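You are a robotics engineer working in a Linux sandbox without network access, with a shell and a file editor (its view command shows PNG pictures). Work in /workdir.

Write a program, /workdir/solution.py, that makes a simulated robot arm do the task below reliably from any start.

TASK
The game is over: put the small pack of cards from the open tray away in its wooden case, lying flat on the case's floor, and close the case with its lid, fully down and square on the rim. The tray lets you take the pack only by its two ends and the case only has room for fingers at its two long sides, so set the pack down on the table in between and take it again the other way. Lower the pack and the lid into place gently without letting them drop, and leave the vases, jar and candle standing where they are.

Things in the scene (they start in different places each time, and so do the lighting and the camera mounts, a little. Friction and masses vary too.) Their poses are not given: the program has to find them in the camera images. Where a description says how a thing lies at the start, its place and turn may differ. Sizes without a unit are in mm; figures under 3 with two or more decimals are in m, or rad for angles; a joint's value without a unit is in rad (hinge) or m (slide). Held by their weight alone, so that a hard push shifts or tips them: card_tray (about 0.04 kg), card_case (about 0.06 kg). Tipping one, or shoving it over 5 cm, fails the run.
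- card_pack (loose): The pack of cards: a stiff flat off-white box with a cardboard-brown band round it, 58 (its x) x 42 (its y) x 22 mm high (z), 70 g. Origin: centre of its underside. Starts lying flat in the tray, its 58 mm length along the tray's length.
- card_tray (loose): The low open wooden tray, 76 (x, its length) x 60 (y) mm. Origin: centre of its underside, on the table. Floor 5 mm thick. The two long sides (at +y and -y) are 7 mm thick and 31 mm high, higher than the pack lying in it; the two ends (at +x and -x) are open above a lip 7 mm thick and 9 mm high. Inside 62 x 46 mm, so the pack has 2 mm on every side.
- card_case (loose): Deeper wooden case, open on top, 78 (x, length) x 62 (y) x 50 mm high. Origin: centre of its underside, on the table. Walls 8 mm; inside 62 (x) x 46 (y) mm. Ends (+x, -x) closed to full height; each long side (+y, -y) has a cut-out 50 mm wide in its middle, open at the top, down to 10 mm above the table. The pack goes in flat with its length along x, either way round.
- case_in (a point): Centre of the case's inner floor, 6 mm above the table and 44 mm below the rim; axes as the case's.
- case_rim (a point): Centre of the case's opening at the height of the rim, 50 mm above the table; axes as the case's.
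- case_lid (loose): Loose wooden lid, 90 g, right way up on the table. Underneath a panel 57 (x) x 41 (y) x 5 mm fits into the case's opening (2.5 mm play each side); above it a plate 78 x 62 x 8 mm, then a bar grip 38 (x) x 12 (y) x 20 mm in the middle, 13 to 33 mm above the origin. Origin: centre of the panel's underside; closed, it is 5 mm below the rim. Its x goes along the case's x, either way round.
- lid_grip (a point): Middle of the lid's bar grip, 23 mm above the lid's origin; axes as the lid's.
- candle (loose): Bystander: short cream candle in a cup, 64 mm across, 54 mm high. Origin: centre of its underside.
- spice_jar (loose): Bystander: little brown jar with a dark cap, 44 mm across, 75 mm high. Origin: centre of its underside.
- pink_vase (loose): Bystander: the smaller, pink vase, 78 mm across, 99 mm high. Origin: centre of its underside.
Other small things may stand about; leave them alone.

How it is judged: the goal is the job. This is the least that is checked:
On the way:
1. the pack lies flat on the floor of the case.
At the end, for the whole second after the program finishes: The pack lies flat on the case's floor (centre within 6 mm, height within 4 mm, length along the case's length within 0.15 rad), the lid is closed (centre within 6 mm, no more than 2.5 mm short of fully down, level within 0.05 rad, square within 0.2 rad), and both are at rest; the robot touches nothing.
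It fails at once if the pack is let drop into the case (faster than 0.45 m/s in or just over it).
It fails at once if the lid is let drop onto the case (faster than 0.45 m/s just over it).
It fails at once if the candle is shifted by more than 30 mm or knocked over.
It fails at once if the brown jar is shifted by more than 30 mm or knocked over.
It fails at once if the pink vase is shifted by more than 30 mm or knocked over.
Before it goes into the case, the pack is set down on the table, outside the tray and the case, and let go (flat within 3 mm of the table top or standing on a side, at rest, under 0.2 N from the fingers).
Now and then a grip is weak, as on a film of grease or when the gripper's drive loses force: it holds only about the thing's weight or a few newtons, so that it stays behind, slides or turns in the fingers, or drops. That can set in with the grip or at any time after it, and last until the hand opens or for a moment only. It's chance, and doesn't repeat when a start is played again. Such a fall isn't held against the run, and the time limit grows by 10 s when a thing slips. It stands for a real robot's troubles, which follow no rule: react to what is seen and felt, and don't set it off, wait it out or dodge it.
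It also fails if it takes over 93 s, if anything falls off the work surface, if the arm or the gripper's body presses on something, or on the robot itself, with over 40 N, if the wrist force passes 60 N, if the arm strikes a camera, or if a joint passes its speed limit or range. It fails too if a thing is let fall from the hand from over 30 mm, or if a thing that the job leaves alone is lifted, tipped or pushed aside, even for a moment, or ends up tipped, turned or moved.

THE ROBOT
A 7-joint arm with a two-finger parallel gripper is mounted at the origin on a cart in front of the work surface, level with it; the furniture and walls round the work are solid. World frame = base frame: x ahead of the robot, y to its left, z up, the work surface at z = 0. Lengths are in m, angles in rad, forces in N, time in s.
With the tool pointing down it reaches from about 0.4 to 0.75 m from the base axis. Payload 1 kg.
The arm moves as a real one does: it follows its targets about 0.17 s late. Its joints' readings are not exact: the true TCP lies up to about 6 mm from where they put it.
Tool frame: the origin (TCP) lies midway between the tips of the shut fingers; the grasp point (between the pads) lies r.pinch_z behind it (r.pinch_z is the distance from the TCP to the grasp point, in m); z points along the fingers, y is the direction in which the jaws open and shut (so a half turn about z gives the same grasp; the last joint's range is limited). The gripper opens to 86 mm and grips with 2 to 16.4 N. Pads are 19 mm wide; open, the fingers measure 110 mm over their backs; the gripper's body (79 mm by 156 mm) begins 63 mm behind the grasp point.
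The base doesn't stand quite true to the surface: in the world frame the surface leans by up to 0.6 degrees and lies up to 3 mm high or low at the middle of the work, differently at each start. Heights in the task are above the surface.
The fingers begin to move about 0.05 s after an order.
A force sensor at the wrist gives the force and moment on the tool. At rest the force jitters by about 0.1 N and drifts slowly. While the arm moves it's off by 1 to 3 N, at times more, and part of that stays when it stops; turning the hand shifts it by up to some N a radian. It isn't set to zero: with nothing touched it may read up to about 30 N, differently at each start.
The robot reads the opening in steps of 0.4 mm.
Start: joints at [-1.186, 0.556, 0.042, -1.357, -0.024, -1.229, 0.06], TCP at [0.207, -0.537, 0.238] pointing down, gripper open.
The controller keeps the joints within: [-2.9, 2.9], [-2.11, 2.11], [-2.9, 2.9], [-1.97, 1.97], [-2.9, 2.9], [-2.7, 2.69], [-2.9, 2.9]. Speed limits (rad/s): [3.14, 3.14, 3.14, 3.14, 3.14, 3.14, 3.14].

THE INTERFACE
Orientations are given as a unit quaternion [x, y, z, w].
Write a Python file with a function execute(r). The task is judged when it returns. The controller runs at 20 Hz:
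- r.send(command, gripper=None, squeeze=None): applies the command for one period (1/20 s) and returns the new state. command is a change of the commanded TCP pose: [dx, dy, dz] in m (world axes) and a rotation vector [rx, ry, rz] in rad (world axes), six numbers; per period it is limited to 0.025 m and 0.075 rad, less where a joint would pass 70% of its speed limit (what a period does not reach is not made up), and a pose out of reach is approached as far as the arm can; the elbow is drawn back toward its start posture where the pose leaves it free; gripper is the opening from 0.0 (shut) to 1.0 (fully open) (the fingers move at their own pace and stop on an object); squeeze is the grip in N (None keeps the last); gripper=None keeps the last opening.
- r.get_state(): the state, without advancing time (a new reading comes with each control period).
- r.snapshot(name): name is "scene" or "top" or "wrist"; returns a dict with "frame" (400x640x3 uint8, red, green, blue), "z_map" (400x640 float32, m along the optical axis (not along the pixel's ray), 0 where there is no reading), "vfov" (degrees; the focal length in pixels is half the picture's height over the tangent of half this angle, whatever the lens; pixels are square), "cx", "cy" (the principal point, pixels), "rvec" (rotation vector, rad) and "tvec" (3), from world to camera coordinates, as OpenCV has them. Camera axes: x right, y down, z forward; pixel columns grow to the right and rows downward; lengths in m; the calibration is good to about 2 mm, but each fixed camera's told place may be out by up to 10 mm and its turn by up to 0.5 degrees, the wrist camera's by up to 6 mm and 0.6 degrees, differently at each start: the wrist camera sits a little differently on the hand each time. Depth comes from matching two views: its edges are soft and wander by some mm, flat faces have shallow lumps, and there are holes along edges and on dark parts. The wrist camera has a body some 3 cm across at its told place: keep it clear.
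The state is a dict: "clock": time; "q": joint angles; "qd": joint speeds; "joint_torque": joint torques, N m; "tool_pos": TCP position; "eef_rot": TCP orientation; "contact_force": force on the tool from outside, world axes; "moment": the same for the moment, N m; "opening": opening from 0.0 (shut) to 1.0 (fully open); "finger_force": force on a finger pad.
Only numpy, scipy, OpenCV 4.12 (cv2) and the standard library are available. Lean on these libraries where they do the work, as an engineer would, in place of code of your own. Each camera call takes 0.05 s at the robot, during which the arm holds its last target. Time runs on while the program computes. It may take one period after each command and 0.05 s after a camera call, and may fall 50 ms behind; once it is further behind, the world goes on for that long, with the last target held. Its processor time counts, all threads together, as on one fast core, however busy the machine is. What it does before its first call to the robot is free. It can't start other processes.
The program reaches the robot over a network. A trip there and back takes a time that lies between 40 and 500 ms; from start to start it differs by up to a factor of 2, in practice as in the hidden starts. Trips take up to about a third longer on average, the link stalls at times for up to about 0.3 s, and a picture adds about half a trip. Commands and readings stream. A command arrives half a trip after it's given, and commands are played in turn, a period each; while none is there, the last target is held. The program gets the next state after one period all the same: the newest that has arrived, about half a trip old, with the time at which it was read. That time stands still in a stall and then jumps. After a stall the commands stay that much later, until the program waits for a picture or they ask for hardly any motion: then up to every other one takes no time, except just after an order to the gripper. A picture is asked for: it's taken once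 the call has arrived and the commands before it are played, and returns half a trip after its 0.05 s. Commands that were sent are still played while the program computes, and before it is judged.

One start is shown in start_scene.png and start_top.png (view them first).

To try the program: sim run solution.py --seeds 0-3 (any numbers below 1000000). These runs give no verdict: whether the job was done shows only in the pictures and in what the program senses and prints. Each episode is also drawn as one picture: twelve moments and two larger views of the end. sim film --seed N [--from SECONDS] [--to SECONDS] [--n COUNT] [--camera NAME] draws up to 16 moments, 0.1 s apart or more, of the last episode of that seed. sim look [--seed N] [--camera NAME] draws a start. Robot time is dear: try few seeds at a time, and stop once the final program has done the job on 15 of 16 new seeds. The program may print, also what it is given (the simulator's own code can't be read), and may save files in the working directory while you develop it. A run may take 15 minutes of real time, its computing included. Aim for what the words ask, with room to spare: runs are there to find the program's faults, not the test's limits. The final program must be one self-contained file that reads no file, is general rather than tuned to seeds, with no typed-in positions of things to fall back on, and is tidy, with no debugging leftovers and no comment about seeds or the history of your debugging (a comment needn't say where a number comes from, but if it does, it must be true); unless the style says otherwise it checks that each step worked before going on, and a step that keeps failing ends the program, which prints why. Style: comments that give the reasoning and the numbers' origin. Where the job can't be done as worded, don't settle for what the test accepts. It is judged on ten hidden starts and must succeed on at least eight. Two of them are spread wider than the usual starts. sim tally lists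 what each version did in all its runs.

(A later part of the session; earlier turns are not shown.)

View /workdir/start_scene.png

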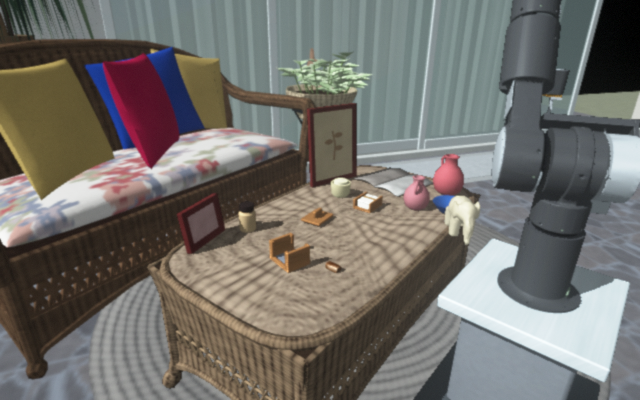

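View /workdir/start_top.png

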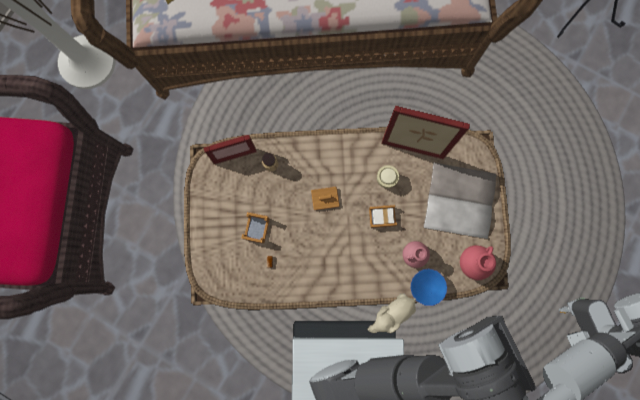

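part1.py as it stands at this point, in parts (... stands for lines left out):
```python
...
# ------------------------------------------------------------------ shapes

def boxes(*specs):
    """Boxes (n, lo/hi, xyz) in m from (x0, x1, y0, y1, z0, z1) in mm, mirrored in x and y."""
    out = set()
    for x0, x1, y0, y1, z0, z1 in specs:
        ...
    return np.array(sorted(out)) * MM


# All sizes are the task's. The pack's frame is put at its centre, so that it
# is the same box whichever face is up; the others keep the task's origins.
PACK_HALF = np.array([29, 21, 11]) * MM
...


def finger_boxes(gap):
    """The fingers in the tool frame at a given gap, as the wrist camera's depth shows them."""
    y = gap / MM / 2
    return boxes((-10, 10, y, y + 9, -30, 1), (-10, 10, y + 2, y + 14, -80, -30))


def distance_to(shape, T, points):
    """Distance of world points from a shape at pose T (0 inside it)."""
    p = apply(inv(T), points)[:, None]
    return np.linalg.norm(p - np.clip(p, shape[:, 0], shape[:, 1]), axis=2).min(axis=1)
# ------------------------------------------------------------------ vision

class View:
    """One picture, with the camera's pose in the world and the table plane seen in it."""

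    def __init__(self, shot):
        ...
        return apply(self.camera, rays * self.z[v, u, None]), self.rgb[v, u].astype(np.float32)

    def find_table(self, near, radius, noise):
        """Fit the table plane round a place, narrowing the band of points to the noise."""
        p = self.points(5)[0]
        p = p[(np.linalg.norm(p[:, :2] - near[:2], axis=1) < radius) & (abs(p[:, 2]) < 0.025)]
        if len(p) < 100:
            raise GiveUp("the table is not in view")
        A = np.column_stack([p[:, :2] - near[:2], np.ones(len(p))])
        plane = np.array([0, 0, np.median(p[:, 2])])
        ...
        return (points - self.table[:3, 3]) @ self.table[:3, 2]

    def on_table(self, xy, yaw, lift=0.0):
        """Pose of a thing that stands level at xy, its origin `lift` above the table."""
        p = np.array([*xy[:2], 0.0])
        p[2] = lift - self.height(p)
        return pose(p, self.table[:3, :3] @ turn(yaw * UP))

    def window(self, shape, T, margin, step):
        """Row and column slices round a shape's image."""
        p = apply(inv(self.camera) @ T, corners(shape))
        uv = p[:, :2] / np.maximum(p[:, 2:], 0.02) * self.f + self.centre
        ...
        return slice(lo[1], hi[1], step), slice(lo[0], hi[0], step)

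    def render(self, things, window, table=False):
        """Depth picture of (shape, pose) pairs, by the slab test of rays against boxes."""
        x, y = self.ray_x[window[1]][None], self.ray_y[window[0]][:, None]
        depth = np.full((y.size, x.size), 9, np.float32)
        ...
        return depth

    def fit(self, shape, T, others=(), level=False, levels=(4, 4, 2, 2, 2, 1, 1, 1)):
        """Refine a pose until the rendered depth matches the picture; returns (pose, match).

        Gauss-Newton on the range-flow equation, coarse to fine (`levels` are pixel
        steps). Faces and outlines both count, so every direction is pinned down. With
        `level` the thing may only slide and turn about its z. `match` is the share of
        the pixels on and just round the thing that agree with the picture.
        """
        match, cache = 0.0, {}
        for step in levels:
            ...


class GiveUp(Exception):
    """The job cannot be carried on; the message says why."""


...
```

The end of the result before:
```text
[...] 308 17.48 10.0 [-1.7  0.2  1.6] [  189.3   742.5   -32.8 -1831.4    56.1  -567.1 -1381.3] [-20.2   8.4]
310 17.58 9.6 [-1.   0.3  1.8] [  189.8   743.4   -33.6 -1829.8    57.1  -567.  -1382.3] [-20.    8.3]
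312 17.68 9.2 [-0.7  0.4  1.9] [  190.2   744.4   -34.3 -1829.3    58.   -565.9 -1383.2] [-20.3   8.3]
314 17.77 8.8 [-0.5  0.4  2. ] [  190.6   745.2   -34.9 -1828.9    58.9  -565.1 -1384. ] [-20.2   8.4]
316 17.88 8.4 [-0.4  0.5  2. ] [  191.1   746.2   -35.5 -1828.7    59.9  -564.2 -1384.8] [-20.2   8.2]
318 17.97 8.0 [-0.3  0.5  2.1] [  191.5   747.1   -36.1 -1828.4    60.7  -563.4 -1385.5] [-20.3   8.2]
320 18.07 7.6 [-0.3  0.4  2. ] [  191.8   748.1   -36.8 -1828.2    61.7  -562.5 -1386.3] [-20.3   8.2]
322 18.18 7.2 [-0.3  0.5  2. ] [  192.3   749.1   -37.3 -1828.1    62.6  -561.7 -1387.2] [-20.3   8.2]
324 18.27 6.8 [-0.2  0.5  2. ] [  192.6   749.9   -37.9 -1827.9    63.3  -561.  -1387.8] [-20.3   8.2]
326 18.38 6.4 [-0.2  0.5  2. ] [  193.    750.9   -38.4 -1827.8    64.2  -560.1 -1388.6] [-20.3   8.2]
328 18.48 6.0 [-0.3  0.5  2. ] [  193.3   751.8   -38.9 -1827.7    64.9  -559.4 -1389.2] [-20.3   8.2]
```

```bash
cd /workdir; cat > solution.py <<'E'
"""Put the pack of cards away in its case and close the lid.

The top camera finds the things roughly (it may be 2 cm out) and maps what stands
about. Everything fine is measured with the wrist camera, by matching the things'
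known shapes to its depth picture. The case leaves only 2 mm of play, less than the
errors of the arm and the camera mount, so the held thing and the case are measured
in the same picture, where those errors cancel.

Each stage is a loop of "look where the thing lies, do the next move for that
state", so a thing that stays behind, slides or falls is simply taken again.
Poses are 4x4 matrices in the world frame, lengths are in m.
"""
from collections import deque
from itertools import product

import cv2
import numpy as np
from numpy.linalg import inv, norm
from scipy import ndimage
from scipy.spatial.transform import Rotation

cv2.setNumThreads(1)    # all threads' time is charged, so more would gain nothing

MM = 1e-3
UP = np.array([0.0, 0.0, 1.0])
PERIOD = 0.05
FULL_GAP = 86 * MM
SQUEEZE = 15.0          # N; near the gripper's most, some 15 times the things' weight
TOUCH = 2.5             # N; the force reading wanders by about 1 N in slow moves
ATTEMPTS = 6            # grips per thing; the pack needs two, and time allows few more
YAW_RANGE = 2.3         # rad off the radial direction; the last joint ends at 2.9
REACH = (0.46, 0.74)    # measured: further in, the elbow nears its limit at table height
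# The controller's first target: the task's start TCP, with the last digit measured.
# The first reading won't do, as friction holds the arm 5 mm off it until it moves.
START = np.array([0.2068, -0.5365, 0.2385])
# The pads' camera-side face and upper edge in the tool frame, as `calibrate` measures
# them. Found by viewing one thing at several wrist turns and by touching the table.
PAD_X, PAD_Z = 8.9 * MM, -28.5 * MM


class GiveUp(Exception):
    """The job cannot be carried on; the message says why."""


class Dropped(Exception):
    """The fingers have closed further than the held thing allows."""


# ------------------------------------------------------------------ shapes

def boxes(*specs):
    """Boxes (n, lo/hi, xyz) in m from (x0, x1, y0, y1, z0, z1) in mm, mirrored in x and y."""
    out = set()
    for x0, x1, y0, y1, z0, z1 in specs:
        for xs, ys in product(((x0, x1), (-x1, -x0)), ((y0, y1), (-y1, -y0))):
            out.add(tuple(zip(xs, ys, (z0, z1))))
    return np.array(sorted(out)) * MM


# All sizes are the task's. The pack's frame is put at its centre, so that it
# is the same box whichever face is up; the others keep the task's origins.
PACK_HALF = np.array([29, 21, 11]) * MM
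SHAPE = {
    "pack": np.array([[-PACK_HALF, PACK_HALF]]),
    "tray": boxes((-38, 38, -30, 30, 0, 5), (-38, 38, 23, 30, 0, 31), (31, 38, -30, 30, 0, 9)),
    "case": boxes((-39, 39, -31, 31, 0, 6), (31, 39, -31, 31, 0, 50),
                  (25, 31, 23, 31, 0, 50), (-25, 25, 23, 31, 0, 10)),
    "lid": boxes((-28.5, 28.5, -20.5, 20.5, 0, 5), (-39, 39, -31, 31, 5, 13),
                 (-19, 19, -6, 6, 13, 33)),
}
RIM = 50 * MM
UNDERSIDE = {"pack": 11 * MM, "lid": 0.0}       # below the thing's origin
SEAT = {"pack": 17 * MM, "lid": 45 * MM}        # of its origin when home, above the table
# In the tool frame: the gripper's body (task's sizes) and the camera with its bracket.
BODY = np.array([[[-40, -78, -200], [40, 78, -74]], [[40, -5, -200], [95, 40, -122]]]) * MM


def fingers(gap):
    """The fingers in the tool frame at a given gap, as the wrist camera's depth shows them."""
    y = gap / MM / 2
    return boxes((-10, 10, y, y + 9, -30, 0), (-10, 10, y + 2, y + 14, -80, -30))


# ------------------------------------------------------------------- poses

def pose(pos=(0, 0, 0), rot=np.eye(3)):
    T = np.eye(4)
    T[:3, :3], T[:3, 3] = rot, pos
    return T


def turn(vector):
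    return Rotation.from_rotvec(vector).as_matrix()


def rotvec(rot):
    return Rotation.from_matrix(rot[:3, :3]).as_rotvec()


def apply(T, points):
    return points @ T[:3, :3].T + T[:3, 3]


def raised(T, dz):
    return pose(T[:3, 3] + dz * UP, T[:3, :3])


def unit(v):
    return v / norm(v)


def wrap(angle):
    return (angle + np.pi) % (2 * np.pi) - np.pi


def heading(T):
    return np.arctan2(T[1, 0], T[0, 0])


def azimuth(T):
    return np.arctan2(T[1, 3], T[0, 3])


def tilt(T):
    """Angle between a frame's z axis and the vertical, either way up."""
    return np.arccos(min(abs(T[2, 2]), 1))


def down(pos, yaw):
    """Tool pose pointing down, its camera side towards `yaw`."""
    return pose(pos, turn(yaw * UP) @ np.diag([1, -1, -1]))


def to_polar(T):
    """Tool pose as radius, azimuth, height, yaw off the radial, and lean (a level rotation vector).

    Moves are straight lines in these, which keeps them within the arm's ring of
    reach and never takes the last joint through its end stop.
    """
    axis = np.cross(UP, -T[:3, 2])
    lean = axis / np.sinc(tilt(T) / np.pi)
    yaw = heading(turn(-lean) @ T[:3, :3])
    return np.array([norm(T[:2, 3]), azimuth(T), T[2, 3], wrap(yaw - azimuth(T)), *lean[:2]])


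def from_polar(c):
    T = down([c[0] * np.cos(c[1]), c[0] * np.sin(c[1]), c[2]], c[1] + c[3])
    return pose(T[:3, 3], turn([c[4], c[5], 0]) @ T[:3, :3])


def corners(shape):
    """The boxes' corners, (n, 8, xyz)."""
    return shape[:, np.indices((2, 2, 2)).reshape(3, -1).T, np.arange(3)]


def lowest(shape, T):
    return apply(T, corners(shape))[..., 2].min()


def distance_to(shape, T, points):
    """Distance of world points from a shape at pose T (0 inside it)."""
    p = apply(inv(T), points)
    return np.min([norm(p - np.clip(p, lo, hi), axis=1) for lo, hi in shape], axis=0)


def filled(shape, spacing):
    """Points all through a shape, its edges included."""
    return np.vstack([np.stack(np.meshgrid(*(np.linspace(a, b, int((b - a) / spacing) + 2)
                                             for a, b in zip(lo, hi))), -1).reshape(-1, 3)
                      for lo, hi in shape])


SOLID = {name: filled(shape, 6 * MM) for name, shape in SHAPE.items()}


# ------------------------------------------------------------------ vision

def disc(radius):
    return cv2.getStructuringElement(cv2.MORPH_ELLIPSE, (2 * radius + 1,) * 2)


def warmth(rgb):
    """log(red / blue): alike in light and shade; wood is well above the table, card below."""
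    return np.log((rgb[:, 0] + 4) / (rgb[:, 2] + 4))


class View:
    """One picture, with the camera's pose in the world and the table plane seen in it."""

    def __init__(self, shot):
        self.rgb, self.z = shot["frame"], shot["z_map"]
        rows, cols = self.z.shape
        self.f = rows / 2 / np.tan(np.radians(shot["vfov"]) / 2)
        self.centre = np.array([shot["cx"], shot["cy"]])
        self.ray_x = ((np.arange(cols) - shot["cx"]) / self.f).astype(np.float32)
        self.ray_y = ((np.arange(rows) - shot["cy"]) / self.f).astype(np.float32)
        self.camera = inv(pose(np.ravel(shot["tvec"]), turn(np.ravel(shot["rvec"]))))
        self.tool = None    # the tool's pose when a wrist picture was taken
        self.hand = []      # (shape, pose) of the fingers, if they are in the picture
        self.table = None   # a frame on the table plane, z up
        # Along tall edges the depth is smeared between the near and the far surface.
        spread = cv2.dilate(self.z, disc(1)) - cv2.erode(np.where(self.z > 0, self.z, 9), disc(1))
        self.sound = (self.z > 0) & (spread < 0.04 * self.z)

    def points(self, step=1):
        """World points and their colours, without the fingers."""
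        v, u = (i * step for i in np.nonzero(self.sound[::step, ::step]))
        rays = np.column_stack([self.ray_x[u], self.ray_y[v], np.ones(len(u))])
        p = apply(self.camera, rays * self.z[v, u, None])
        keep = np.ones(len(p), bool)
        for shape, T in self.hand:
            close = self.z[v, u] < 0.19     # the fingertips are 0.16 from the camera
            keep[close] &= distance_to(shape, T, p[close]) > 12 * MM
        return p[keep], self.rgb[v[keep], u[keep]].astype(np.float32)

    def find_table(self, near, radius, noise):
        """Fit the table plane round a place, narrowing the band of points to the noise."""
        p = self.points(5)[0]
        p = p[(norm(p[:, :2] - near[:2], axis=1) < radius) & (abs(p[:, 2]) < 0.03)]
        if len(p) < 100:
            raise GiveUp("the table is not in view")
        A = np.column_stack([p[:, :2] - near[:2], np.ones(len(p))])
        plane = np.array([0, 0, np.percentile(p[:, 2], 35)])
        for band in (5, 3, 2, 2):
            keep = abs(p[:, 2] - A @ plane) < band * noise
            plane = np.linalg.lstsq(A[keep], p[keep, 2], rcond=None)[0]
        self.table = pose([*near[:2], plane[2]], turn([plane[1], -plane[0], 0]))

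    def height(self, points):
        return (points - self.table[:3, 3]) @ self.table[:3, 2]

    def on_table(self, xy, yaw, lift=0.0):
        """Pose of a thing that stands level at xy, its origin `lift` above the table."""
        p = np.array([*xy[:2], 0.0])
        p[2] = lift - self.height(p)
        return pose(p, self.table[:3, :3] @ turn(yaw * UP))

    def window(self, shape, T, margin, step):
        """Row and column slices round a shape's image."""
        p = apply(inv(self.camera) @ T, corners(shape).reshape(-1, 3))
        uv = p[:, :2] / np.maximum(p[:, 2:], 0.02) * self.f + self.centre
        size = self.z.shape[::-1]
        lo = np.clip(uv.min(axis=0) - margin, 0, size).astype(int)
        hi = np.clip(uv.max(axis=0) + margin, 0, size).astype(int)
        return slice(lo[1], hi[1], step), slice(lo[0], hi[0], step)

    def render(self, things, window, table=False):
        """Depth picture of (shape, pose) pairs, by the slab test of rays against boxes."""
        x, y = self.ray_x[window[1]][None], self.ray_y[window[0]][:, None]
        depth = np.full((y.size, x.size), 9, np.float32)
        if table:
            C = (inv(self.table) @ self.camera).astype(np.float32)
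            depth = -C[2, 3] / np.minimum(C[2, 0] * x + C[2, 1] * y + C[2, 2], -0.1)
        for shape, T in things:
            C = (inv(T) @ self.camera).astype(np.float32)
            slow = [1 / (C[k, 0] * x + C[k, 1] * y + C[k, 2] + 1e-12) for k in range(3)]
            for lo, hi in (shape - C[:3, 3]).astype(np.float32):
                enter, leave = np.float32(0), np.float32(9)
                for k in range(3):
                    a, b = lo[k] * slow[k], hi[k] * slow[k]
                    enter = np.maximum(enter, np.minimum(a, b))
                    leave = np.minimum(leave, np.maximum(a, b))
                depth = np.where((enter < leave) & (enter < depth), enter, depth)
        return depth

    def fit(self, shape, T, others=(), level=False, steps=(4, 4, 4, 2, 2, 2, 1, 1, 1)):
        """Refine a pose until the rendered depth matches the picture; returns (pose, match).

        Gauss-Newton on the range-flow equation, coarse to fine (`steps` are pixel
        strides). Faces and outlines both count, so every direction is pinned down.
        With `level` the thing may only slide and turn about its z. `match` is the share
        of the pixels on and just round the thing that agree with the picture.
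        """
        match, cache = 0.0, {}
        for step in steps:
            if step not in cache:
                w = self.window(shape, T, 10 * step, step)
                if min(self.z[w].shape) < 8:
                    return T, 0.0
                cache[step] = w, self.render(others, w, table=True), self.render(self.hand, w)
            w, rest, hand = cache[step]
            own = self.render([(shape, T)], w)
            sharp = np.minimum(own, rest)
            hidden = cv2.dilate((hand < sharp).astype(np.uint8), disc(1 + 4 // step))
            valid = ((self.z[w] > 0) & (hidden == 0)).astype(np.float32)
            v, u = np.nonzero(cv2.dilate((own < rest).astype(np.uint8), disc(3)) * valid)
            if len(v) * step ** 2 < 600:
                return T, 0.0
            # The sensor softens edges over about 1.3 px; the model is softened alike.
            model = cv2.GaussianBlur(sharp, (0, 0), 1.3 / step)
            error = (self.z[w] - model) * valid
            if step > 1:    # blurring both further widens the range of capture
                error, share, model = (cv2.GaussianBlur(a, (0, 0), 1.5) for a in (error, valid, model))
                error /= share + 1e-6
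            gy, gx = (g[v, u] / step for g in np.gradient(model))
            error = error[v, u]
            # Just outside the outline it is the nearest bit of the thing that moves the edge.
            z = np.where(own < 9, own, cv2.erode(own, disc(3)))[v, u]
            x, y = self.ray_x[w[1]][u], self.ray_y[w[0]][v]
            to_thing = inv(T) @ self.camera
            normal = np.column_stack([-gx * self.f / z, -gy * self.f / z,
                                      1 + (gx * x + gy * y) * self.f / z]) @ to_thing[:3, :3].T
            lever = apply(to_thing, np.column_stack([x * z, y * z, z]))
            free = [0, 1, 5] if level else slice(None)
            J = np.hstack([normal, np.cross(lever, normal)])[:, free]
            # Seen in the pictures: noise under 1 mm on faces, edges wandering by under a pixel.
            sigma = 0.8 * np.hypot(MM, np.hypot(gx, gy)) * step
            weight = 1 / (sigma ** 2 + (error / 2) ** 2) / (1 + (error / sigma / 8) ** 2)
            match = np.mean(abs(error) < 2.5 * sigma)
            damping = np.diag(np.repeat([(2 * MM) ** -2, 0.05 ** -2], 3)[free])
            move = np.zeros(6)
            move[free] = np.linalg.solve((J.T * weight) @ J + damping, (J.T * weight) @ error)
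            T = T @ pose(move[:3], turn(move[3:]))
        return T, match


CELL = 3 * MM   # of the maps that are searched; about one pixel of the top camera


def template(name, yaw):
    """Height and warmth (relative to the table's) of a thing from above, and its mask."""
    x, y = np.mgrid[-20:21, -20:21] * CELL
    x, y = x * np.cos(yaw) + y * np.sin(yaw), y * np.cos(yaw) - x * np.sin(yaw)
    height = np.max([(x >= lo[0]) * (x <= hi[0]) * (y >= lo[1]) * (y <= hi[1]) * hi[2]
                     for lo, hi in SHAPE[name]], axis=0)
    # The warmths of the wood, the case's grey lining and the pack are read off pictures.
    warm = 0.55 * (height > 0)
    if name == "case":
        warm[(abs(x) < 31 * MM) & (abs(y) < 23 * MM)] = -0.35
    if name == "tray":      # with the pack in it
        pack = (abs(x) < PACK_HALF[0]) & (abs(y) < PACK_HALF[1])
        height[pack], warm[pack] = 27 * MM, -0.2
    mask = (abs(x) < 47 * MM) & (abs(y) < 39 * MM)      # takes in 8 mm of table all round
    return [cv2.GaussianBlur(a.astype(np.float32), (0, 0), 1) for a in (height, warm, mask)]


TEMPLATES = {name: [(yaw, template(name, yaw)) for yaw in np.arange(18) * np.pi / 18]
             for name in ("tray", "case", "lid")}


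def grid(points, centre, half, weights=None, cell=CELL):
    """Sum of weights per cell over a box of the table, and the first cell's centre."""
    size = (2 * np.broadcast_to(half, 2) / cell).astype(int)
    lo = centre - size * cell / 2
    total = np.histogram2d(*points[:, :2].T, size, list(zip(lo, lo + size * cell)), weights=weights)[0]
    return total.astype(np.float32), lo + cell / 2


def search(view, names, centre, half, step, ceiling=np.inf):
    """Best pose of each named upright thing within a box, by template matching from above.

    Points above `ceiling` (a held thing) are left out. Gives (pose, cost) for each
    name; the cost is 0 for a perfect match and about 1 for bare table.
    """
    p, rgb = view.points(step)
    h = view.height(p)
    keep = (h < ceiling) & np.all(abs(p[:, :2] - centre) < half, axis=1)
    p, h, warm = p[keep], h[keep], warmth(rgb[keep])
    warm -= np.median(warm[abs(h) < 5 * MM])
    count, first = grid(p, centre, half)
    count = cv2.GaussianBlur(count, (0, 0), 0.8)
    seen = (count > 0.15).astype(np.float32)
    scales = (12 * MM, 0.25)    # differences of height and of warmth that weigh alike
    maps = [cv2.GaussianBlur(grid(p, centre, half, w)[0], (0, 0), 0.8) * seen / (count + 1e-6) / k
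            for w, k in zip((np.clip(h, -0.03, 0.1), np.clip(warm, -0.5, 0.7)), scales)]
    energy = maps[0] ** 2 + maps[1] ** 2
    found = {}
    for name in names:
        best = (np.inf,)
        for yaw, (*model, mask) in TEMPLATES[name]:
            model = [m / k for m, k in zip(model, scales)]
            bare, own, high, hue = (
                cv2.matchTemplate(image, kernel * mask, cv2.TM_CCORR) for image, kernel in
                ((seen, model[0] ** 2 + model[1] ** 2), (energy, 1), *zip(maps, model)))
            # Squared difference over the cells seen; the 50 makes an unseen place cost 1.
            cost = 1 + (own - 2 * high - 2 * hue) / (bare + 50)
            i = np.unravel_index(np.argmin(cost), cost.shape)
            if cost[i] < best[0]:
                best = cost[i], first + (np.array(i) + len(mask) // 2) * CELL, yaw
        found[name] = view.on_table(*best[1:]), best[0]
    return found


def unexplained(view, things, step, margin):
    """Points above the table that belong to none of the (shape, pose) pairs."""
    p = view.points(step)[0]
    p = p[view.height(p) > 4 * MM]
    for shape, T in things:
        p = p[distance_to(shape, T, p) > margin]
    return p


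def fallen_poses(view, name, near, others):
    """Guesses for a thing that may lie anyhow: the largest flat face of each nearby lump."""
    p = unexplained(view, others, 2, 4 * MM)
    half = 0.2
    p = p[np.all(abs(p[:, :2] - near) < half - 2 * CELL, axis=1) & (view.height(p) < 0.12)]
    count, first = grid(p, near, half)
    lumps = ndimage.label(count > 1, np.ones((3, 3)))[0]
    label = lumps[tuple(np.round((p[:, :2] - first) / CELL).astype(int).T)]
    lumps = [p[label == k] for k in np.nonzero(np.bincount(label) > 150)[0] if k]
    lumps.sort(key=lambda q: norm(q[:, :2].mean(axis=0) - near))
    rng = np.random.default_rng(0)
    for q in lumps[:3]:
        a, b, c = q[rng.integers(len(q), size=(3, 80))]     # RANSAC for the plane
        normals = np.cross(b - a, c - a) + 1e-12
        normals /= norm(normals, axis=1, keepdims=True)
        close = abs(q @ normals.T - np.sum(a * normals, axis=1)) < 1.5 * MM
        face = q[close[:, close.sum(axis=0).argmax()]]
        mid = face.mean(axis=0)
        axes = np.linalg.svd(face - mid, full_matrices=False)[2]
        centre, size, angle = cv2.minAreaRect(((face - mid) @ axes[:2].T).astype(np.float32))
        angle = np.radians(angle + 90 * (size[1] > size[0]))
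        along = np.array([np.cos(angle), np.sin(angle)]) @ axes[:2]
        out = axes[2] * np.sign(axes[2] @ (view.camera[:3, 3] - mid))
        T = pose(mid + centre @ axes[:2], np.column_stack([along, np.cross(out, along), out]))
        if name == "lid":       # the face is the top of the plate
            yield T @ pose([0, 0, -13 * MM])
        else:                   # it may be the pack's flat, its long side or its end
            for k, rot in ((2, np.eye(3)), (1, turn([np.pi / 2, 0, 0])), (0, np.eye(3)[[1, 2, 0]])):
                yield T @ pose([0, 0, -PACK_HALF[k]], rot)


# ------------------------------------------------------------------ motion

class Arm:
    """Streams smooth moves, keeps track of the commanded pose and watches the grip."""

    def __init__(self, robot):
        self.robot = robot
        self.state = robot.get_state()
        self.target = down(START, heading(self.measured()))
        self.forces = deque([self.state["contact_force"]], maxlen=6)
        self.gap_order = FULL_GAP
        self.width = None       # of the held thing
        self.mounts = []        # told camera pose in the tool frame, one per picture
        self.mount_error = np.zeros(3)

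    def measured(self):
        return pose(self.state["tool_pos"], Rotation.from_quat(self.state["eef_rot"]).as_matrix())

    def gap(self):
        return self.state["opening"] * FULL_GAP

    def step(self, T=None, gap=None):
        """One period towards pose T; the gripper gets an order only when it changes."""
        T = self.target if T is None else T
        command = np.r_[T[:3, 3] - self.target[:3, 3], rotvec(T[:3, :3] @ self.target[:3, :3].T)]
        order = None
        if gap is not None and gap != self.gap_order:
            self.gap_order, order = gap, gap / FULL_GAP
        self.state = self.robot.send(command, gripper=order, squeeze=None if order is None else SQUEEZE)
        self.target = T
        self.forces.append(self.state["contact_force"])
        if self.width and self.gap() < self.width - 5 * MM:
            self.width = None
            raise Dropped

    def wait(self, seconds, until=lambda: False):
        for _ in range(round(seconds / PERIOD)):
            if until():
                return True
            self.step()
        return until()

    def move(self, T, speed, gap=None, stop=lambda: False):
        """Go to T at a top speed, with 0.3 s ramps; returns True if `stop` cut it short."""
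        a, b = to_polar(self.target), to_polar(T)
        d = b - a
        length = norm([d[0], d[1] * max(a[0], b[0]), d[2]])
        # 1.35 rad/s stays under the controller's 1.5, beyond which motion would be lost.
        seconds = max(length / speed, norm([d[1] + d[3], 1.5 * d[4], 1.5 * d[5]]) / 1.35)
        rate = np.convolve(np.ones(int(seconds / PERIOD) + 1), np.hanning(8)[1:-1])
        for share in np.cumsum(rate) / rate.sum():
            self.step(from_polar(a + share * d), gap)
            if stop():
                return True
        return False

    def press(self, T, speed):
        """Move down to T and wait until the arm is there (False) or feels a contact (True).

        The link is too slow to stop a stiff arm (10 N/mm) on contact, so T should lie
        at most 2 mm beyond where one may come. After one, the push is taken off.
        """
        rest = np.median(self.forces, axis=0)[2]

        def pushed(limit):
            return min(self.forces[-1][2], self.forces[-2][2]) - rest > limit

        if not self.move(T, speed, stop=lambda: pushed(2 * TOUCH)):
            self.wait(1.5, lambda: pushed(2 * TOUCH) or self.state["tool_pos"][2] < T[2, 3] + 0.4 * MM
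                      or pushed(TOUCH) and self.state["tool_pos"][2] < T[2, 3] + 3 * MM)
        touched = pushed(TOUCH)
        if touched:
            self.step(raised(self.target, np.clip(self.state["tool_pos"][2] - self.target[2, 3], 0, 0.02)))
        return touched

    def close(self, width):
        """Grip; True if the fingers stop at the thing's width and press on it."""
        self.step(gap=0.0)
        firm = self.wait(1.8, lambda: self.state["finger_force"] > 0.6 * SQUEEZE)
        if firm and abs(self.gap() - width) < 4 * MM:
            self.width = width
        return self.width is not None

    def release(self, gap):
        self.width = None
        self.step(gap=min(gap, FULL_GAP))
        if not self.wait(2.0, lambda: self.gap() > self.gap_order - 3 * MM):
            raise GiveUp("the gripper does not open")

    def picture(self):
        """Wrist picture, once the arm has caught up with its target (it lags by 0.17 s)."""
        self.wait(0.3)
        view = View(self.robot.snapshot("wrist"))
        self.state = self.robot.get_state()
        # The state is not read at the picture's moment, so the tool's pose is derived from
        # the camera's, through the told mount: a constant, for which the median stands.
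        mount = inv(self.measured()) @ view.camera
        self.mounts.append(np.r_[mount[:3, 3], rotvec(mount)])
        mount = np.median(self.mounts, axis=0)
        view.tool = view.camera @ inv(pose(mount[:3], turn(mount[3:])))
        view.camera[:3, 3] -= view.tool[:3, :3] @ self.mount_error
        view.hand = [(fingers(self.gap()), view.tool)]
        # Friction leaves up to 3 mm; more means that the controller cut a move short.
        if (norm(view.tool[:3, 3] - self.target[:3, 3]) > 6 * MM
                or norm(rotvec(inv(view.tool) @ self.target)) > 0.04):
            self.wait(0.6)
            off = inv(self.measured()) @ self.target
            if norm(off[:3, 3]) > 6 * MM or norm(rotvec(off)) > 0.04:
                self.target = self.measured()
        return view

    def calibrate(self):
        """Find how far the wrist camera sits from its told place, from the open ochre pads."""
        view = self.picture()
        view.hand = []
        p, rgb = view.points()
        p = apply(inv(view.tool), p)
        # Warmth is about 1 on the pads and 0 on the grey fingers.
        pads = p[(abs(p[:, 2] + 0.015) < 0.025) & (abs(p[:, 0]) < 0.02)
                 & (abs(abs(p[:, 1]) - FULL_GAP / 2) < 0.015) & (warmth(rgb) > 0.5)]
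        sides = [pads[pads[:, 1] * s > 0] for s in (-1, 1)]
        if min(map(len, sides)) < 100:
            raise GiveUp("the wrist camera does not see the finger pads")
        self.mount_error = np.array([np.percentile(pads[:, 0], 90) - PAD_X,
                                     np.mean([s[:, 1].mean() for s in sides]),
                                     np.percentile(pads[:, 2], 3) - PAD_Z])


# --------------------------------------------------------------------- job

class Job:
    def __init__(self, robot):
        self.arm = Arm(robot)
        self.at = {}            # last known pose of each thing
        self.clutter = None     # points of everything else that stands about
        self.held = None        # name of the thing in the hand
        self.grip = None        # its pose in the tool frame
        self.survey = None      # the last picture taken with an empty hand

    # ---- what is where

    def others(self, name):
        """(shape, pose) of the things near enough to the named one to share its pixels."""
        return [(SHAPE[n], T) for n, T in self.at.items()
                if n != name and norm(T[:2, 3] - self.at[name][:2, 3]) < 0.16]

    def scan(self):
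        """Find the three things and the clutter with the top camera; calibrate the wrist's."""
        top = View(self.arm.robot.snapshot("top"))
        self.arm.calibrate()
        centre, half = np.array([0.56, 0.0]), np.array([0.3, 0.55])     # the reach, and a margin
        top.find_table(centre, 0.3, 3 * MM)
        for name, (T, cost) in search(top, TEMPLATES, centre, half, 1).items():
            if cost > 0.7:
                raise GiveUp(f"the top camera does not find the {name}")
            self.at[name] = T
        self.at["pack"] = raised(self.at["tray"], 16 * MM)
        p = top.points()[0]
        p[:, 2] = top.height(p)     # drops the top camera's error in height
        # 15 mm is four times that camera's noise; lower things are never flown over so low.
        p = p[(p[:, 2] > 15 * MM) & (norm(p[:, :2], axis=1) < 1.0) & (p[:, 0] > 0.15)]
        along = unit(START[:2])     # the arm itself stands over the line to its start
        p = p[abs(p[:, 0] * along[1] - p[:, 1] * along[0]) > 0.16]
        for name, T in self.at.items():
            p = p[(distance_to(SHAPE[name], T, p) > 15 * MM) | (p[:, 2] > 65 * MM)]
            T[2, 3] -= top.on_table(T[:2, 3], 0)[2, 3]
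        p = p[np.argsort(-p[:, 2])]     # keep the highest point of each 8 mm cell
        self.clutter = p[np.unique(np.round(p[:, :2] / (8 * MM)), axis=0, return_index=True)[1]]

    def refit(self, view, name):
        """Update the tray or the case, which may have been nudged; False if it doesn't match."""
        T = view.on_table(self.at[name][:2, 3], heading(self.at[name]))
        T, match = view.fit(SHAPE[name], T, self.others(name), level=True)
        if match > 0.7:
            self.at[name] = T
        return match > 0.7

    def find_upright(self, view, name, ceiling=np.inf):
        """Place a thing known only to 2 or 3 cm, then refine; returns how far off it was."""
        old = self.at[name]
        T = search(view, [name], old[:2, 3], 0.1, 3, ceiling)[name][0]
        self.at[name] = T
        if name == "tray":
            self.at["pack"] = raised(T, 16 * MM)
        if not self.refit(view, name):
            raise GiveUp(f"the wrist camera does not find the {name}")
        return self.at[name][:2, 3] - old[:2, 3]

    def locate(self, view, name):
        """Measure the pack or the lid, however it lies; False if it is not in the picture."""
        guess = self.at[name]
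        near = [n for n in ("tray", "case") if norm(self.at[n][:2, 3] - guess[:2, 3]) < 0.1]
        T, match = view.fit(SHAPE[name], guess, self.others(name))
        if match > 0.8:
            self.at[name] = T
        else:
            del self.at[name]
        for n in near:
            self.refit(view, n)
        others = [(SHAPE[n], P) for n, P in self.at.items() if n != name]
        if near or match <= 0.8:
            T, match = view.fit(SHAPE[name], T, others)
        if match < 0.88:
            for start in fallen_poses(view, name, guess[:2, 3], others):
                P, m = view.fit(SHAPE[name], start, others, steps=(6, 6, 6, 4, 4, 4, 2, 2, 2, 1, 1))
                if m > match:
                    T, match = P, m
                if match >= 0.88:
                    break
        self.at[name] = T if match > 0.75 else guess
        return match > 0.75

    # ---- getting about

    def hand_parts(self):
        """(shape, pose in the tool frame) of all that moves with the tool."""
        parts = [(BODY, np.eye(4)), (fingers(self.arm.width or FULL_GAP), np.eye(4))]
        return parts + [(SHAPE[self.held], self.grip)] * bool(self.held)

    def shortfall(self, T, parts, points, margin):
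        """How far the tool would have to rise for its parts to clear the points below them."""
        frame = pose(T[:3, 3], turn(heading(T) * UP))
        p = apply(inv(frame), points[norm(points[:, :2] - T[:2, 3], axis=1) < 0.25])
        worst = -np.inf
        for shape, P in parts:
            for box in apply(inv(frame) @ T @ P, corners(shape)):
                lo, hi = box.min(axis=0), box.max(axis=0)
                under = np.all((p[:, :2] > lo[:2] - margin) & (p[:, :2] < hi[:2] + margin), axis=1)
                worst = max(worst, np.max(p[under, 2], initial=15 * MM - T[2, 3]) - lo[2])
        return worst

    def crowding(self, T):
        """Cost of a tool pose for the wrist's range and for tall things near the body."""
        yaw = abs(to_polar(T)[3])
        rise = self.shortfall(T, [(BODY, np.eye(4))], self.clutter, 15 * MM) + 10 * MM
        return 0.3 * yaw + 100 * (yaw > YAW_RANGE) + 100 * max(rise, 0)

    def travel(self, T, gap=None):
        """Go to T (or as near above it as is clear) passing 15 mm or more over everything.

        A load is carried no higher than that needs, so a fall would be short.
        """
        arm = self.arm
        points = np.vstack([self.clutter] + [apply(P, SOLID[n][::3]) for n, P in self.at.items()
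                                             if n != self.held])
        a, b = to_polar(arm.target), to_polar(T)
        count = int(max(norm(T[:2, 3] - arm.target[:2, 3]) / 0.025, abs(b[3] - a[3]) / 0.3)) + 2
        line = np.linspace(a, b, count)
        parts = self.hand_parts()
        need = line[:, 2] + 15 * MM + [self.shortfall(from_polar(c), parts, points, 18 * MM) for c in line]
        end = b[2] = max(b[2], need[-1])
        if np.any(np.linspace(a[2], b[2], count) < need - MM):
            a[2], b[2] = max(a[2], need.max()), max(b[2], need.max())
        speed = 0.25 if self.held else 0.4
        if a[2] > arm.target[2, 3] + MM:
            arm.move(from_polar(a), speed / 2)
        arm.move(from_polar(b), speed, gap)
        if b[2] > end + MM:
            arm.move(raised(arm.target, end - b[2]), speed / 2)

    def jaw_yaw(self, xy, yaw, z):
        """Of the two turns that give the same grasp, the one that suits wrist and neighbours."""
        return min((yaw, yaw + np.pi), key=lambda a: self.crowding(down([*xy, z], a)))

    def view_from(self, xy, yaw, height):
        """Picture of a place with the empty hand; 0.1 m up, it shows between the open fingers."""
        c = to_polar(down([*xy, height], yaw))
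        c[0], c[3] = np.clip(c[0], *REACH), np.clip(c[3], -YAW_RANGE, YAW_RANGE)
        self.travel(from_polar(c), FULL_GAP)
        self.survey = self.arm.picture()
        self.survey.find_table(xy, 0.12, 0.7 * MM)
        return self.survey

    def look(self, name, yaw):
        """Go and measure a thing; if it isn't where it was left, search from higher up."""
        for height in (0.10, 0.20, 0.28):
            view = self.view_from(self.at[name][:2, 3], yaw, height)
            if self.locate(view, name):
                if norm(self.at[name][:2, 3] - view.tool[:2, 3]) > 0.06:    # only at the picture's edge
                    self.locate(self.view_from(self.at[name][:2, 3], yaw, 0.11), name)
                return
        raise GiveUp(f"the {name} cannot be found lying in a way that it can be taken")

    # ---- taking hold

    def plan_grasp(self, name, axes):
        """Best free grasp as (tool pose, width, opening), the jaws along one of `axes`, first preferred."""
        view, T = self.survey, self.at[name]
        up = view.table[:3, 2]
        shapes = [(SHAPE[n], P) for n, P in self.at.items()]
        points = np.vstack([unexplained(view, shapes, 3, 10 * MM)]
                           + [apply(P, SOLID[n]) for n, P in self.at.items() if n != name])
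        points = points[norm(points[:, :2] - T[:2, 3], axis=1) < 0.2]
        if name == "pack":
            centre, half, face = T[:3, 3], PACK_HALF, np.argmax(abs(T[2, :3]))
        else:       # the bar
            centre, half, face = apply(T, np.array([0, 0, 23 * MM])), np.array([19, 6, 10]) * MM, 2
        normal = T[:3, face] * np.sign(T[2, face])
        level = normal @ up > np.cos(0.06)      # within what the fit can tell
        options = []
        # The tips go 14 mm down the pack, 4 mm clear of the lip or sill, and 16 mm down the bar.
        deepest = 14 * MM if name == "pack" else 16 * MM
        for (rank, axis), sign, upright, less, play in product(
                enumerate(axes), (1, -1), (0,) if level else (0, 0.5, 1), (0, 5 * MM), (16 * MM, 8 * MM)):
            jaw = sign * T[:3, axis]
            if axis == face or abs(jaw[2]) > 0.65:
                continue
            if level:
                jaw, normal = unit(jaw - (jaw @ up) * up), up
            back = normal + upright * (up - normal)
            back = unit(back - (back @ jaw) * jaw)
            tool = pose(centre + back * (half[face] - deepest + less),
                        np.column_stack([np.cross(jaw, -back), jaw, -back]))
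            wrist = norm((tool[:3, 3] + 0.3 * back)[:2])    # the wrist is some 0.3 m behind the tips
            cost = (4 * rank + 0.5 * upright + tilt(tool) + 200 * less + 100 * (16 * MM - play)
                    + 50 * abs(wrist - np.clip(wrist, *REACH)) + self.crowding(tool)
                    + 0.2 * abs(to_polar(tool)[3] - to_polar(self.arm.target)[3]))
            options.append((cost, tool, 2 * half[axis], 2 * half[axis] + play))
        for cost, tool, width, gap in sorted(options, key=lambda o: o[0]):
            hand = np.vstack([fingers(gap), fingers(width), BODY])
            if (cost < 100 and view.height(apply(tool, corners(hand))).min() > 3 * MM
                    and np.sum(distance_to(hand, tool, points) < 2 * MM) < 3):
                return tool, width, gap
        raise GiveUp(f"there is no room for the fingers round the {name}")

    def take(self, name, tool, width, gap):
        """Grip a thing and lift it clear; False if the grip didn't take."""
        arm = self.arm
        above = tool @ pose([0, 0, -0.03])
        self.travel(above, gap)
        if arm.target[2, 3] > above[2, 3] + MM and tilt(tool) > 0.06:
            arm.move(above, 0.1)
        arm.move(tool, 0.08)
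        arm.wait(0.3)
        if not arm.close(width):
            print(f"The grip on the {name} did not take.")
            arm.release(gap)
            arm.move(above, 0.1)
            return False
        self.held, self.grip = name, inv(arm.measured()) @ self.at[name]
        self.grip[1, 3] = 0     # the jaws have centred it
        # Straight up, until its underside is 12 mm over the walls round it.
        walls = [lowest(SHAPE[n], self.at[n]) + SHAPE[n][:, 1, 2].max() for n in ("tray", "case")
                 if norm(self.at[n][:2, 3] - tool[:2, 3]) < 0.08]
        bottom = lowest(SHAPE[name], self.at[name])
        arm.move(raised(arm.target, max([bottom + 15 * MM] + walls) + 12 * MM - bottom), 0.08)
        return True

    def check_grip(self):
        """Picture of the held thing; returns (view, how far it has moved in the fingers).

        The distance is that of the corner that moved most, infinite if nothing matches.
        """
        view, name = self.arm.picture(), self.held
        view.find_table(view.tool[:2, 3], 0.13, 0.7 * MM)
        self.at[name] = view.tool @ self.grip
        best, match = None, 0.0
        # Between the pads it can only slide down or turn about the jaws' axis.
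        for slide, pitch in product((0, 8 * MM), (0, -0.35, 0.35, -0.8, 0.8)):
            pivot = pose([0, 0, slide - 7 * MM], turn([0, pitch, 0])) @ pose([0, 0, 7 * MM])
            T, m = view.fit(SHAPE[name], view.tool @ pivot @ self.grip, self.others(name))
            if m > match:
                best, match = T, m
            if match > 0.85:
                break
        if match < 0.7:
            return view, np.inf
        points = corners(SHAPE[name])
        moved = norm(apply(best, points) - apply(self.at[name], points), axis=-1).max()
        self.at[name], self.grip = best, inv(view.tool) @ best
        return view, moved

    def let_go(self):
        """Open by 14 mm and draw the fingers straight back, out of the case if they are in it."""
        arm, name = self.arm, self.held
        self.at[name] = arm.measured() @ self.grip
        self.held = None
        arm.release(arm.width + 14 * MM)
        arm.move(arm.target @ pose([0, 0, -0.05]), 0.12)

    # ---- putting down

    def seat(self, T):
        """Lower the load until it bears, the tool near T; False if it sticks well above."""
        arm = self.arm
        if arm.target[2, 3] > T[2, 3] + 12 * MM:
            rest = np.median(arm.forces, axis=0)[2]
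            if arm.move(raised(T, 5 * MM), 0.05, stop=lambda: arm.forces[-1][2] - rest > 3 * TOUCH):
                arm.step(raised(arm.target, np.clip(arm.state["tool_pos"][2] - arm.target[2, 3], 0, 0.02)))
                return False
        # Heights are good to about 1 mm. If even 2.5 mm beyond brings no push, the
        # load is down all the same, and is sliding up in a weak grip.
        for beyond in (1.2 * MM, 2.5 * MM):
            if arm.press(raised(T, -beyond), 0.015):
                break
        return arm.state["tool_pos"][2] < T[2, 3] + 3 * MM

    def free_spot(self, name, towards):
        """A bare place in the last survey picture, near the way from the thing to `towards`."""
        view, T, cell = self.survey, self.at[name], 5 * MM
        p = view.points(3)[0]
        start = T[:2, 3]
        own = distance_to(SHAPE[name], T, p) < 5 * MM
        flat = abs(view.height(p)) < 4.5 * MM
        bare, first = grid(p[flat], start, 0.3, cell=cell)
        taken = grid(p[~flat & ~own], start, 0.3, cell=cell)[0] > 1
        xy = first + np.moveaxis(np.indices(bare.shape), 0, -1) * cell
        # The thing's own place counts as bare, with the strip that it hides.
        bare = ndimage.binary_closing((bare > 0) | (norm(xy - start, axis=-1) < 0.055), iterations=2)
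        room = ndimage.distance_transform_edt(bare & ~taken) * cell
        radius = norm(xy, axis=-1)
        # The open fingers reach 51 mm from the middle, the lid's corners 50 mm.
        cost = (1.2 * norm(xy - start, axis=-1) + norm(xy - towards, axis=-1) - 3 * np.minimum(room, 0.085)
                + 5 * abs(radius - np.clip(radius, REACH[0] + 0.03, REACH[1] - 0.06)))
        cost[(room < 0.062) | (radius < REACH[0]) | (radius > REACH[1] - 0.02)] = np.inf
        tall = self.clutter[self.clutter[:, 2] > 0.065, :2]
        for i in np.argsort(cost, axis=None)[:np.isfinite(cost).sum()]:
            spot = xy.reshape(-1, 2)[i]
            # The gripper's body sweeps 88 mm as it turns.
            if norm(tall - spot, axis=1).min(initial=1) > 0.105:
                return spot
        return None

    def laid_flat(self, view, spot, yaw):
        """Tool pose that lays the load flat on the table at `spot`, the camera side towards `yaw`."""
        rot = self.grip[:3, :3] @ (np.diag([1, -1, -1]) if self.grip[2, 2] > 0 else np.eye(3))
        c = to_polar(view.on_table(spot, 0) @ inv(pose(rot=rot)))
        lean = norm(c[4:])
        if lean > 0.5:
            # The pack stood on a side. Leaning it by 0.85 rad takes it well past its tipping
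            # point (0.48), to settle flat when let go. The arm leans best across the radial.
            off_radial, lean = np.pi / 2, min(lean, 0.85)
        else:
            off_radial = wrap(yaw - c[1])
        c[4:] = (turn((off_radial - c[3]) * UP) @ [*c[4:], 0])[:2] * lean / (norm(c[4:]) + 1e-9)
        c[3] = off_radial
        T = from_polar(c)
        T[:2, 3] -= (T @ self.grip)[:2, 3] - spot
        parts = [(SHAPE[self.held], self.grip), (np.vstack([fingers(FULL_GAP), BODY]), pose([0, 0, 3 * MM]))]
        return raised(T, -min(view.height(apply(T @ P, corners(shape))).min() for shape, P in parts))

    def set_down(self, spot, yaw):
        """Put the load on the table and let go."""
        self.travel(raised(self.laid_flat(self.survey, spot, yaw), 0.03))
        view, moved = self.check_grip()
        T = self.laid_flat(view, spot, yaw)
        self.arm.move(pose([*T[:2, 3], self.arm.target[2, 3]], T[:3, :3]), 0.1)
        if np.isinf(moved):     # how it hangs is unknown: feel for the table in small steps
            while self.arm.target[2, 3] > T[2, 3] and not self.arm.press(raised(self.arm.target, -3 * MM), 0.03):
                pass
        else:
            self.seat(T)
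        self.let_go()

    def over_case(self, yaw, lift):
        """Tool pose that has the load square in the case, its origin `lift` above the table."""
        flips = [np.diag(d) for d in ((1, 1, 1), (-1, -1, 1), (1, -1, -1), (-1, 1, -1))]
        options = [self.at["case"] @ pose(lift * UP, flip) @ inv(self.grip) for flip in flips]
        return min(options, key=lambda T: norm(rotvec(inv(T) @ down(T[:3, 3], yaw))))

    def put_home(self, yaw, first):
        """Put the load in or on the case and let go; False if it had better be taken anew."""
        arm, name = self.arm, self.held
        entry = RIM + UNDERSIDE[name]
        # Held 40 mm short, the load leaves the near half of the case in view.
        short = to_polar(self.over_case(yaw, entry + 18 * MM) @ pose([-0.04, 0, 0]))
        short[0] = np.clip(short[0], *REACH)
        self.travel(from_polar(short))
        view, moved = self.check_grip()
        if moved > 6 * MM:
            return False
        if first or not self.refit(view, "case"):
            self.find_upright(view, "case", RIM + 6 * MM)
        for _ in range(3):
            if tilt(self.over_case(yaw, entry)) > 0.3:
                return False
            arm.move(self.over_case(yaw, entry + 14 * MM), 0.1)
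            arm.move(self.over_case(yaw, entry + 4 * MM), 0.05)
            view, moved = self.check_grip()
            if moved > 6 * MM:
                return False
            self.refit(view, "case")
            gate = self.over_case(yaw, entry + 3 * MM)
            arm.move(gate, 0.03)
            # A joint that reverses sticks for a second or so, with the tool up to 2 mm off.
            # The reading shows it, so the load goes in only when that has passed.
            arm.wait(2.0, lambda: norm(arm.state["tool_pos"][:2] - gate[:2, 3]) < 0.6 * MM)
            if (not arm.press(self.over_case(yaw, entry - 2 * MM), 0.02)
                    and self.seat(self.over_case(yaw, SEAT[name]))):
                self.let_go()
                return True
            print(f"The {name} caught on the case; lifting it to aim again.")
            arm.move(raised(arm.target, gate[2, 3] + 10 * MM - arm.target[2, 3]), 0.05)
        return False

    # ---- the two stages

    def is_home(self, name):
        """Whether a thing lies as the task asks, with some 40% of each tolerance to spare."""
        T = inv(self.at["case"]) @ self.at[name]
        depth, lean = (2.5 * MM, 0.06) if name == "pack" else (1.5 * MM, 0.03)
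        return (norm(T[:2, 3]) < 4 * MM and abs(T[2, 3] - SEAT[name]) < depth
                and tilt(T) < lean and abs(T[1, 0]) < 0.1)

    def stow(self, name):
        """Bring the pack or the lid home, starting from a fresh measurement of it."""
        arm = self.arm
        rested = name == "lid"      # the pack has to lie on the table before it goes in
        case_seen = name == "lid"
        for attempt in range(ATTEMPTS + 1):
            T = self.at[name]
            if rested and self.is_home(name):
                return
            if attempt == ATTEMPTS:
                raise GiveUp(f"the {name} is not in place after {ATTEMPTS} grips")
            if abs(self.survey.height(apply(T, corners(SHAPE[name]))).min()) < 2.5 * MM:
                rested = rested or np.abs(T[2, :3]).max() > np.cos(0.06)
            case = self.at["case"]
            yaw = self.jaw_yaw(case[:2, 3], heading(case), SEAT[name])
            spot = self.free_spot(name, case[:2, 3])
            if spot is None:
                self.locate(self.view_from(T[:2, 3], heading(arm.target), 0.28), name)
                spot = self.free_spot(name, case[:2, 3])
            if spot is None:
                raise GiveUp(f"there is no free place on the table for the {name}")
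            axes = (1,) if name == "lid" else (1, 0) if rested else (0, 1)
            tool, width, gap = self.plan_grasp(name, axes)
            next_yaw = heading(tool)
            try:
                if self.take(name, tool, width, gap):
                    # Closing squares and centres the thing by a few mm; more is a slip.
                    sound = self.check_grip()[1] < 6 * MM
                    # Fit for the case: held across its width, and near enough flat.
                    across = abs(self.grip[1, 1]) > 0.9
                    if rested and sound and across and tilt(self.grip) < 0.3:
                        home, case_seen = self.put_home(yaw, not case_seen), True
                    else:
                        home = False
                    if not home:
                        # Laid so that the next grip, across its width, is square to the case.
                        turns = (yaw,) if across else (yaw - np.pi / 2, yaw + np.pi / 2)
                        self.set_down(spot, min(turns, key=lambda a: abs(wrap(a - azimuth(arm.target)))))
                    next_yaw = yaw
            except Dropped:
                print(f"The {name} slipped from the fingers.")
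                self.at[name] = self.survey.on_table(arm.state["tool_pos"], heading(arm.measured() @ self.grip),
                                                     UNDERSIDE[name])
                self.held, next_yaw = None, heading(arm.target)
                arm.move(raised(arm.target, max(0.1 - arm.target[2, 3], 0)), 0.12)
            self.look(name, next_yaw)

    def run(self):
        self.scan()
        tray = self.at["tray"]
        # From 0.18 m the picture also takes in the table round the tray, to choose a free place.
        view = self.view_from(tray[:2, 3], self.jaw_yaw(tray[:2, 3], heading(tray) + np.pi / 2, 13 * MM), 0.18)
        shift = self.find_upright(view, "tray")
        # The top camera's error is much the same all over the table.
        self.clutter[:, :2] += shift
        for name in ("case", "lid"):
            self.at[name][:2, 3] += shift
        if not self.locate(view, "pack"):
            raise GiveUp("the pack is not in the tray")
        self.stow("pack")
        lid = self.at["lid"]
        self.look("lid", self.jaw_yaw(lid[:2, 3], heading(lid), 17 * MM))
        self.stow("lid")


def execute(r):
    try:
        Job(r).run()
        print("Done: the pack is in the case and the lid is closed.")
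    except GiveUp as reason:
        print(f"Stopped: {reason}.")
E
cat > wrap.py <<'E'

# ======================= development wrapper =======================
import pickle, traceback
np.set_printoptions(precision=1, suppress=True, linewidth=200)
_exec = execute
REC = {'shots': [], 'log': [], 'ev': []}
class Spy:
    def __init__(s, r): s.r = r; s.pinch_z = r.pinch_z; s.t=0; s.force_open=0; s.last=None
    def get_state(s): return s.r.get_state()
    def snapshot(s, n):
        x = s.r.snapshot(n); REC['shots'].append((n, x, s.r.get_state())); return x
    def send(s, c, gripper=None, squeeze=None):
        gripper, squeeze = inject(s, gripper, squeeze)
        st = s.r.send(c, gripper=gripper, squeeze=squeeze); s.t = st['clock']
        REC['log'].append((JOB[0].arm.target.copy() if JOB else None, st)); return st
def inject(s,g,q): return g,q
JOB = []; STACK=[]
def P(T): return f"{T[:3,3]*1e3} yaw {np.degrees(heading(T)):.1f} tilt {np.degrees(tilt(T)):.1f}"
def now(): return JOB[0].arm.state['clock']
def say(*a): REC['ev'].append(f"{now():5.1f} "+' '.join(map(str,a)))
def hook(cls, name, after):
    f = getattr(cls, name)
    def g(self, *a, **k):
        if cls is Job and not JOB: JOB.append(self)
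        STACK.append(name)
        try: out = f(self, *a, **k)
        finally: STACK.pop()
        after(self, a, out); return out
    setattr(cls, name, g)
FITS=[]
def ms():
    o=' '.join(FITS); FITS.clear(); return '{'+o+'}'
hook(View,'fit',lambda s,a,o:FITS.append([n for n in SHAPE if SHAPE[n] is a[0]][0][0]+f"{o[1]:.2f}"))
hook(Job,'scan',lambda s,a,o:say('scan',{n:P(T) for n,T in s.at.items()},'mount',s.arm.mount_error*1e3))
hook(Job,'refit',lambda s,a,o:say('  refit',a[1],o,P(s.at[a[1]]),ms()))
hook(Job,'locate',lambda s,a,o:say('locate',a[1],o,P(s.at[a[1]]),'h',round(a[0].height(s.at[a[1]][:3,3])*1e3,1),'rel',P(inv(s.at['case'])@s.at[a[1]]),ms(),'shot',len(REC['shots'])-1,'err',(a[0].tool[:3,3]-s.arm.target[:3,3])*1e3))
hook(Job,'check_grip',lambda s,a,o:say('grip',P(s.grip),'moved',round(o[1]*1e3,1),ms(),'shot',len(REC['shots'])-1,'err',(o[0].tool[:3,3]-s.arm.target[:3,3])*1e3,'ff',round(s.arm.state['finger_force'],1)))
hook(Job,'plan_grasp',lambda s,a,o:say('plan',P(o[0]),round(o[1]*1e3),round(o[2]*1e3)))
hook(Job,'free_spot',lambda s,a,o:say('spot',None if o is None else o*1e3))
hook(Job,'travel',lambda s,a,o:say('travel',P(s.arm.target)))
hook(Arm,'close',lambda s,a,o:say('close',o,round(s.gap()*1e3,1),round(s.state['finger_force'],1),'err',(s.state['tool_pos']-s.target[:3,3])*1e3))
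hook(Arm,'press',lambda s,a,o:say('press',o,'err',(s.state['tool_pos']-a[0][:3,3])*1e3,'fz',np.array(s.forces)[:,2]))
hook(Job,'is_home',lambda s,a,o:o and say('HOME',a[0]))
def execute(r):
    try: _exec(Spy(r))
    except Exception: print(traceback.format_exc())
    st=REC['shots'][0][1]; key='%05d'%int(abs(st['tvec'][0])*1e5)
    say('END'); print('key',key,[e for e in REC['ev'] if 'HOME' in e or 'END' in e])
    open(f'd/r_{key}.txt','w').write('\n'.join(REC['ev'])+'\n')
    pickle.dump(REC,open(f'd/r_{key}.pkl','wb'))
E
cat solution.py wrap.py > dev.py; sim run dev.py --seeds 1; cat d/r_*.txt
```

```text
seed 1: ran (2.33 s, 0.24 s of it while the program computed)
  peaks (forces smoothed over 0.04 s; joint_speed as a share of its limit): {'wrist_N': 0.19, 'joint_speed': 0.0}
  printed:
    Traceback (most recent call last):
      File "/workdir/dev.py", line 1043, in execute
        try: _exec(Spy(r))
             ~~~~~^^^^^^^^
      File "/workdir/dev.py", line 995, in execute
        Job(r).run()
        ~~~~~~~~~~^^
      File "/workdir/dev.py", line 979, in run
        view = self.view_from(tray[:2, 3], self.jaw_yaw(tray[:2, 3], heading(tray) + np.pi / 2, 13 * MM), 0.18)
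      File "/workdir/dev.py", line 692, in view_from
        self.travel(from_polar(c), FULL_GAP)
        ~~~~~~~~~~~^^^^^^^^^^^^^^^^^^^^^^^^^
      File "/workdir/dev.py", line 1024, in g
        try: out = f(self, *a, **k)
                   ~^^^^^^^^^^^^^^^
      File "/workdir/dev.py", line 672, in travel
        parts = self.hand_parts()
      File "/workdir/dev.py", line 641, in hand_parts
        return parts + [(SHAPE[self.held], self.grip)] * bool(self.held)
                         ~~~~~^^^^^^^^^^^
    KeyError: None
    
    key 09101 ['  0.7 END']
seed 1 drawn, picture: /workdir/pics/film_6_1.png
1 run
  0.7 scan {'tray': '[486.5 184.5   0. ] yaw 110.0 tilt 0.4', 'case': '[507.5 -79.5   0. ] yaw 0.0 tilt 0.4', 'lid': '[645.5 100.5   0. ] yaw 70.0 tilt 0.4', 'pack': '[486.5 184.5  16. ] yaw 110.0 tilt 0.4'} mount [-2.2 -1.9 -0.2]
  0.7 END
```

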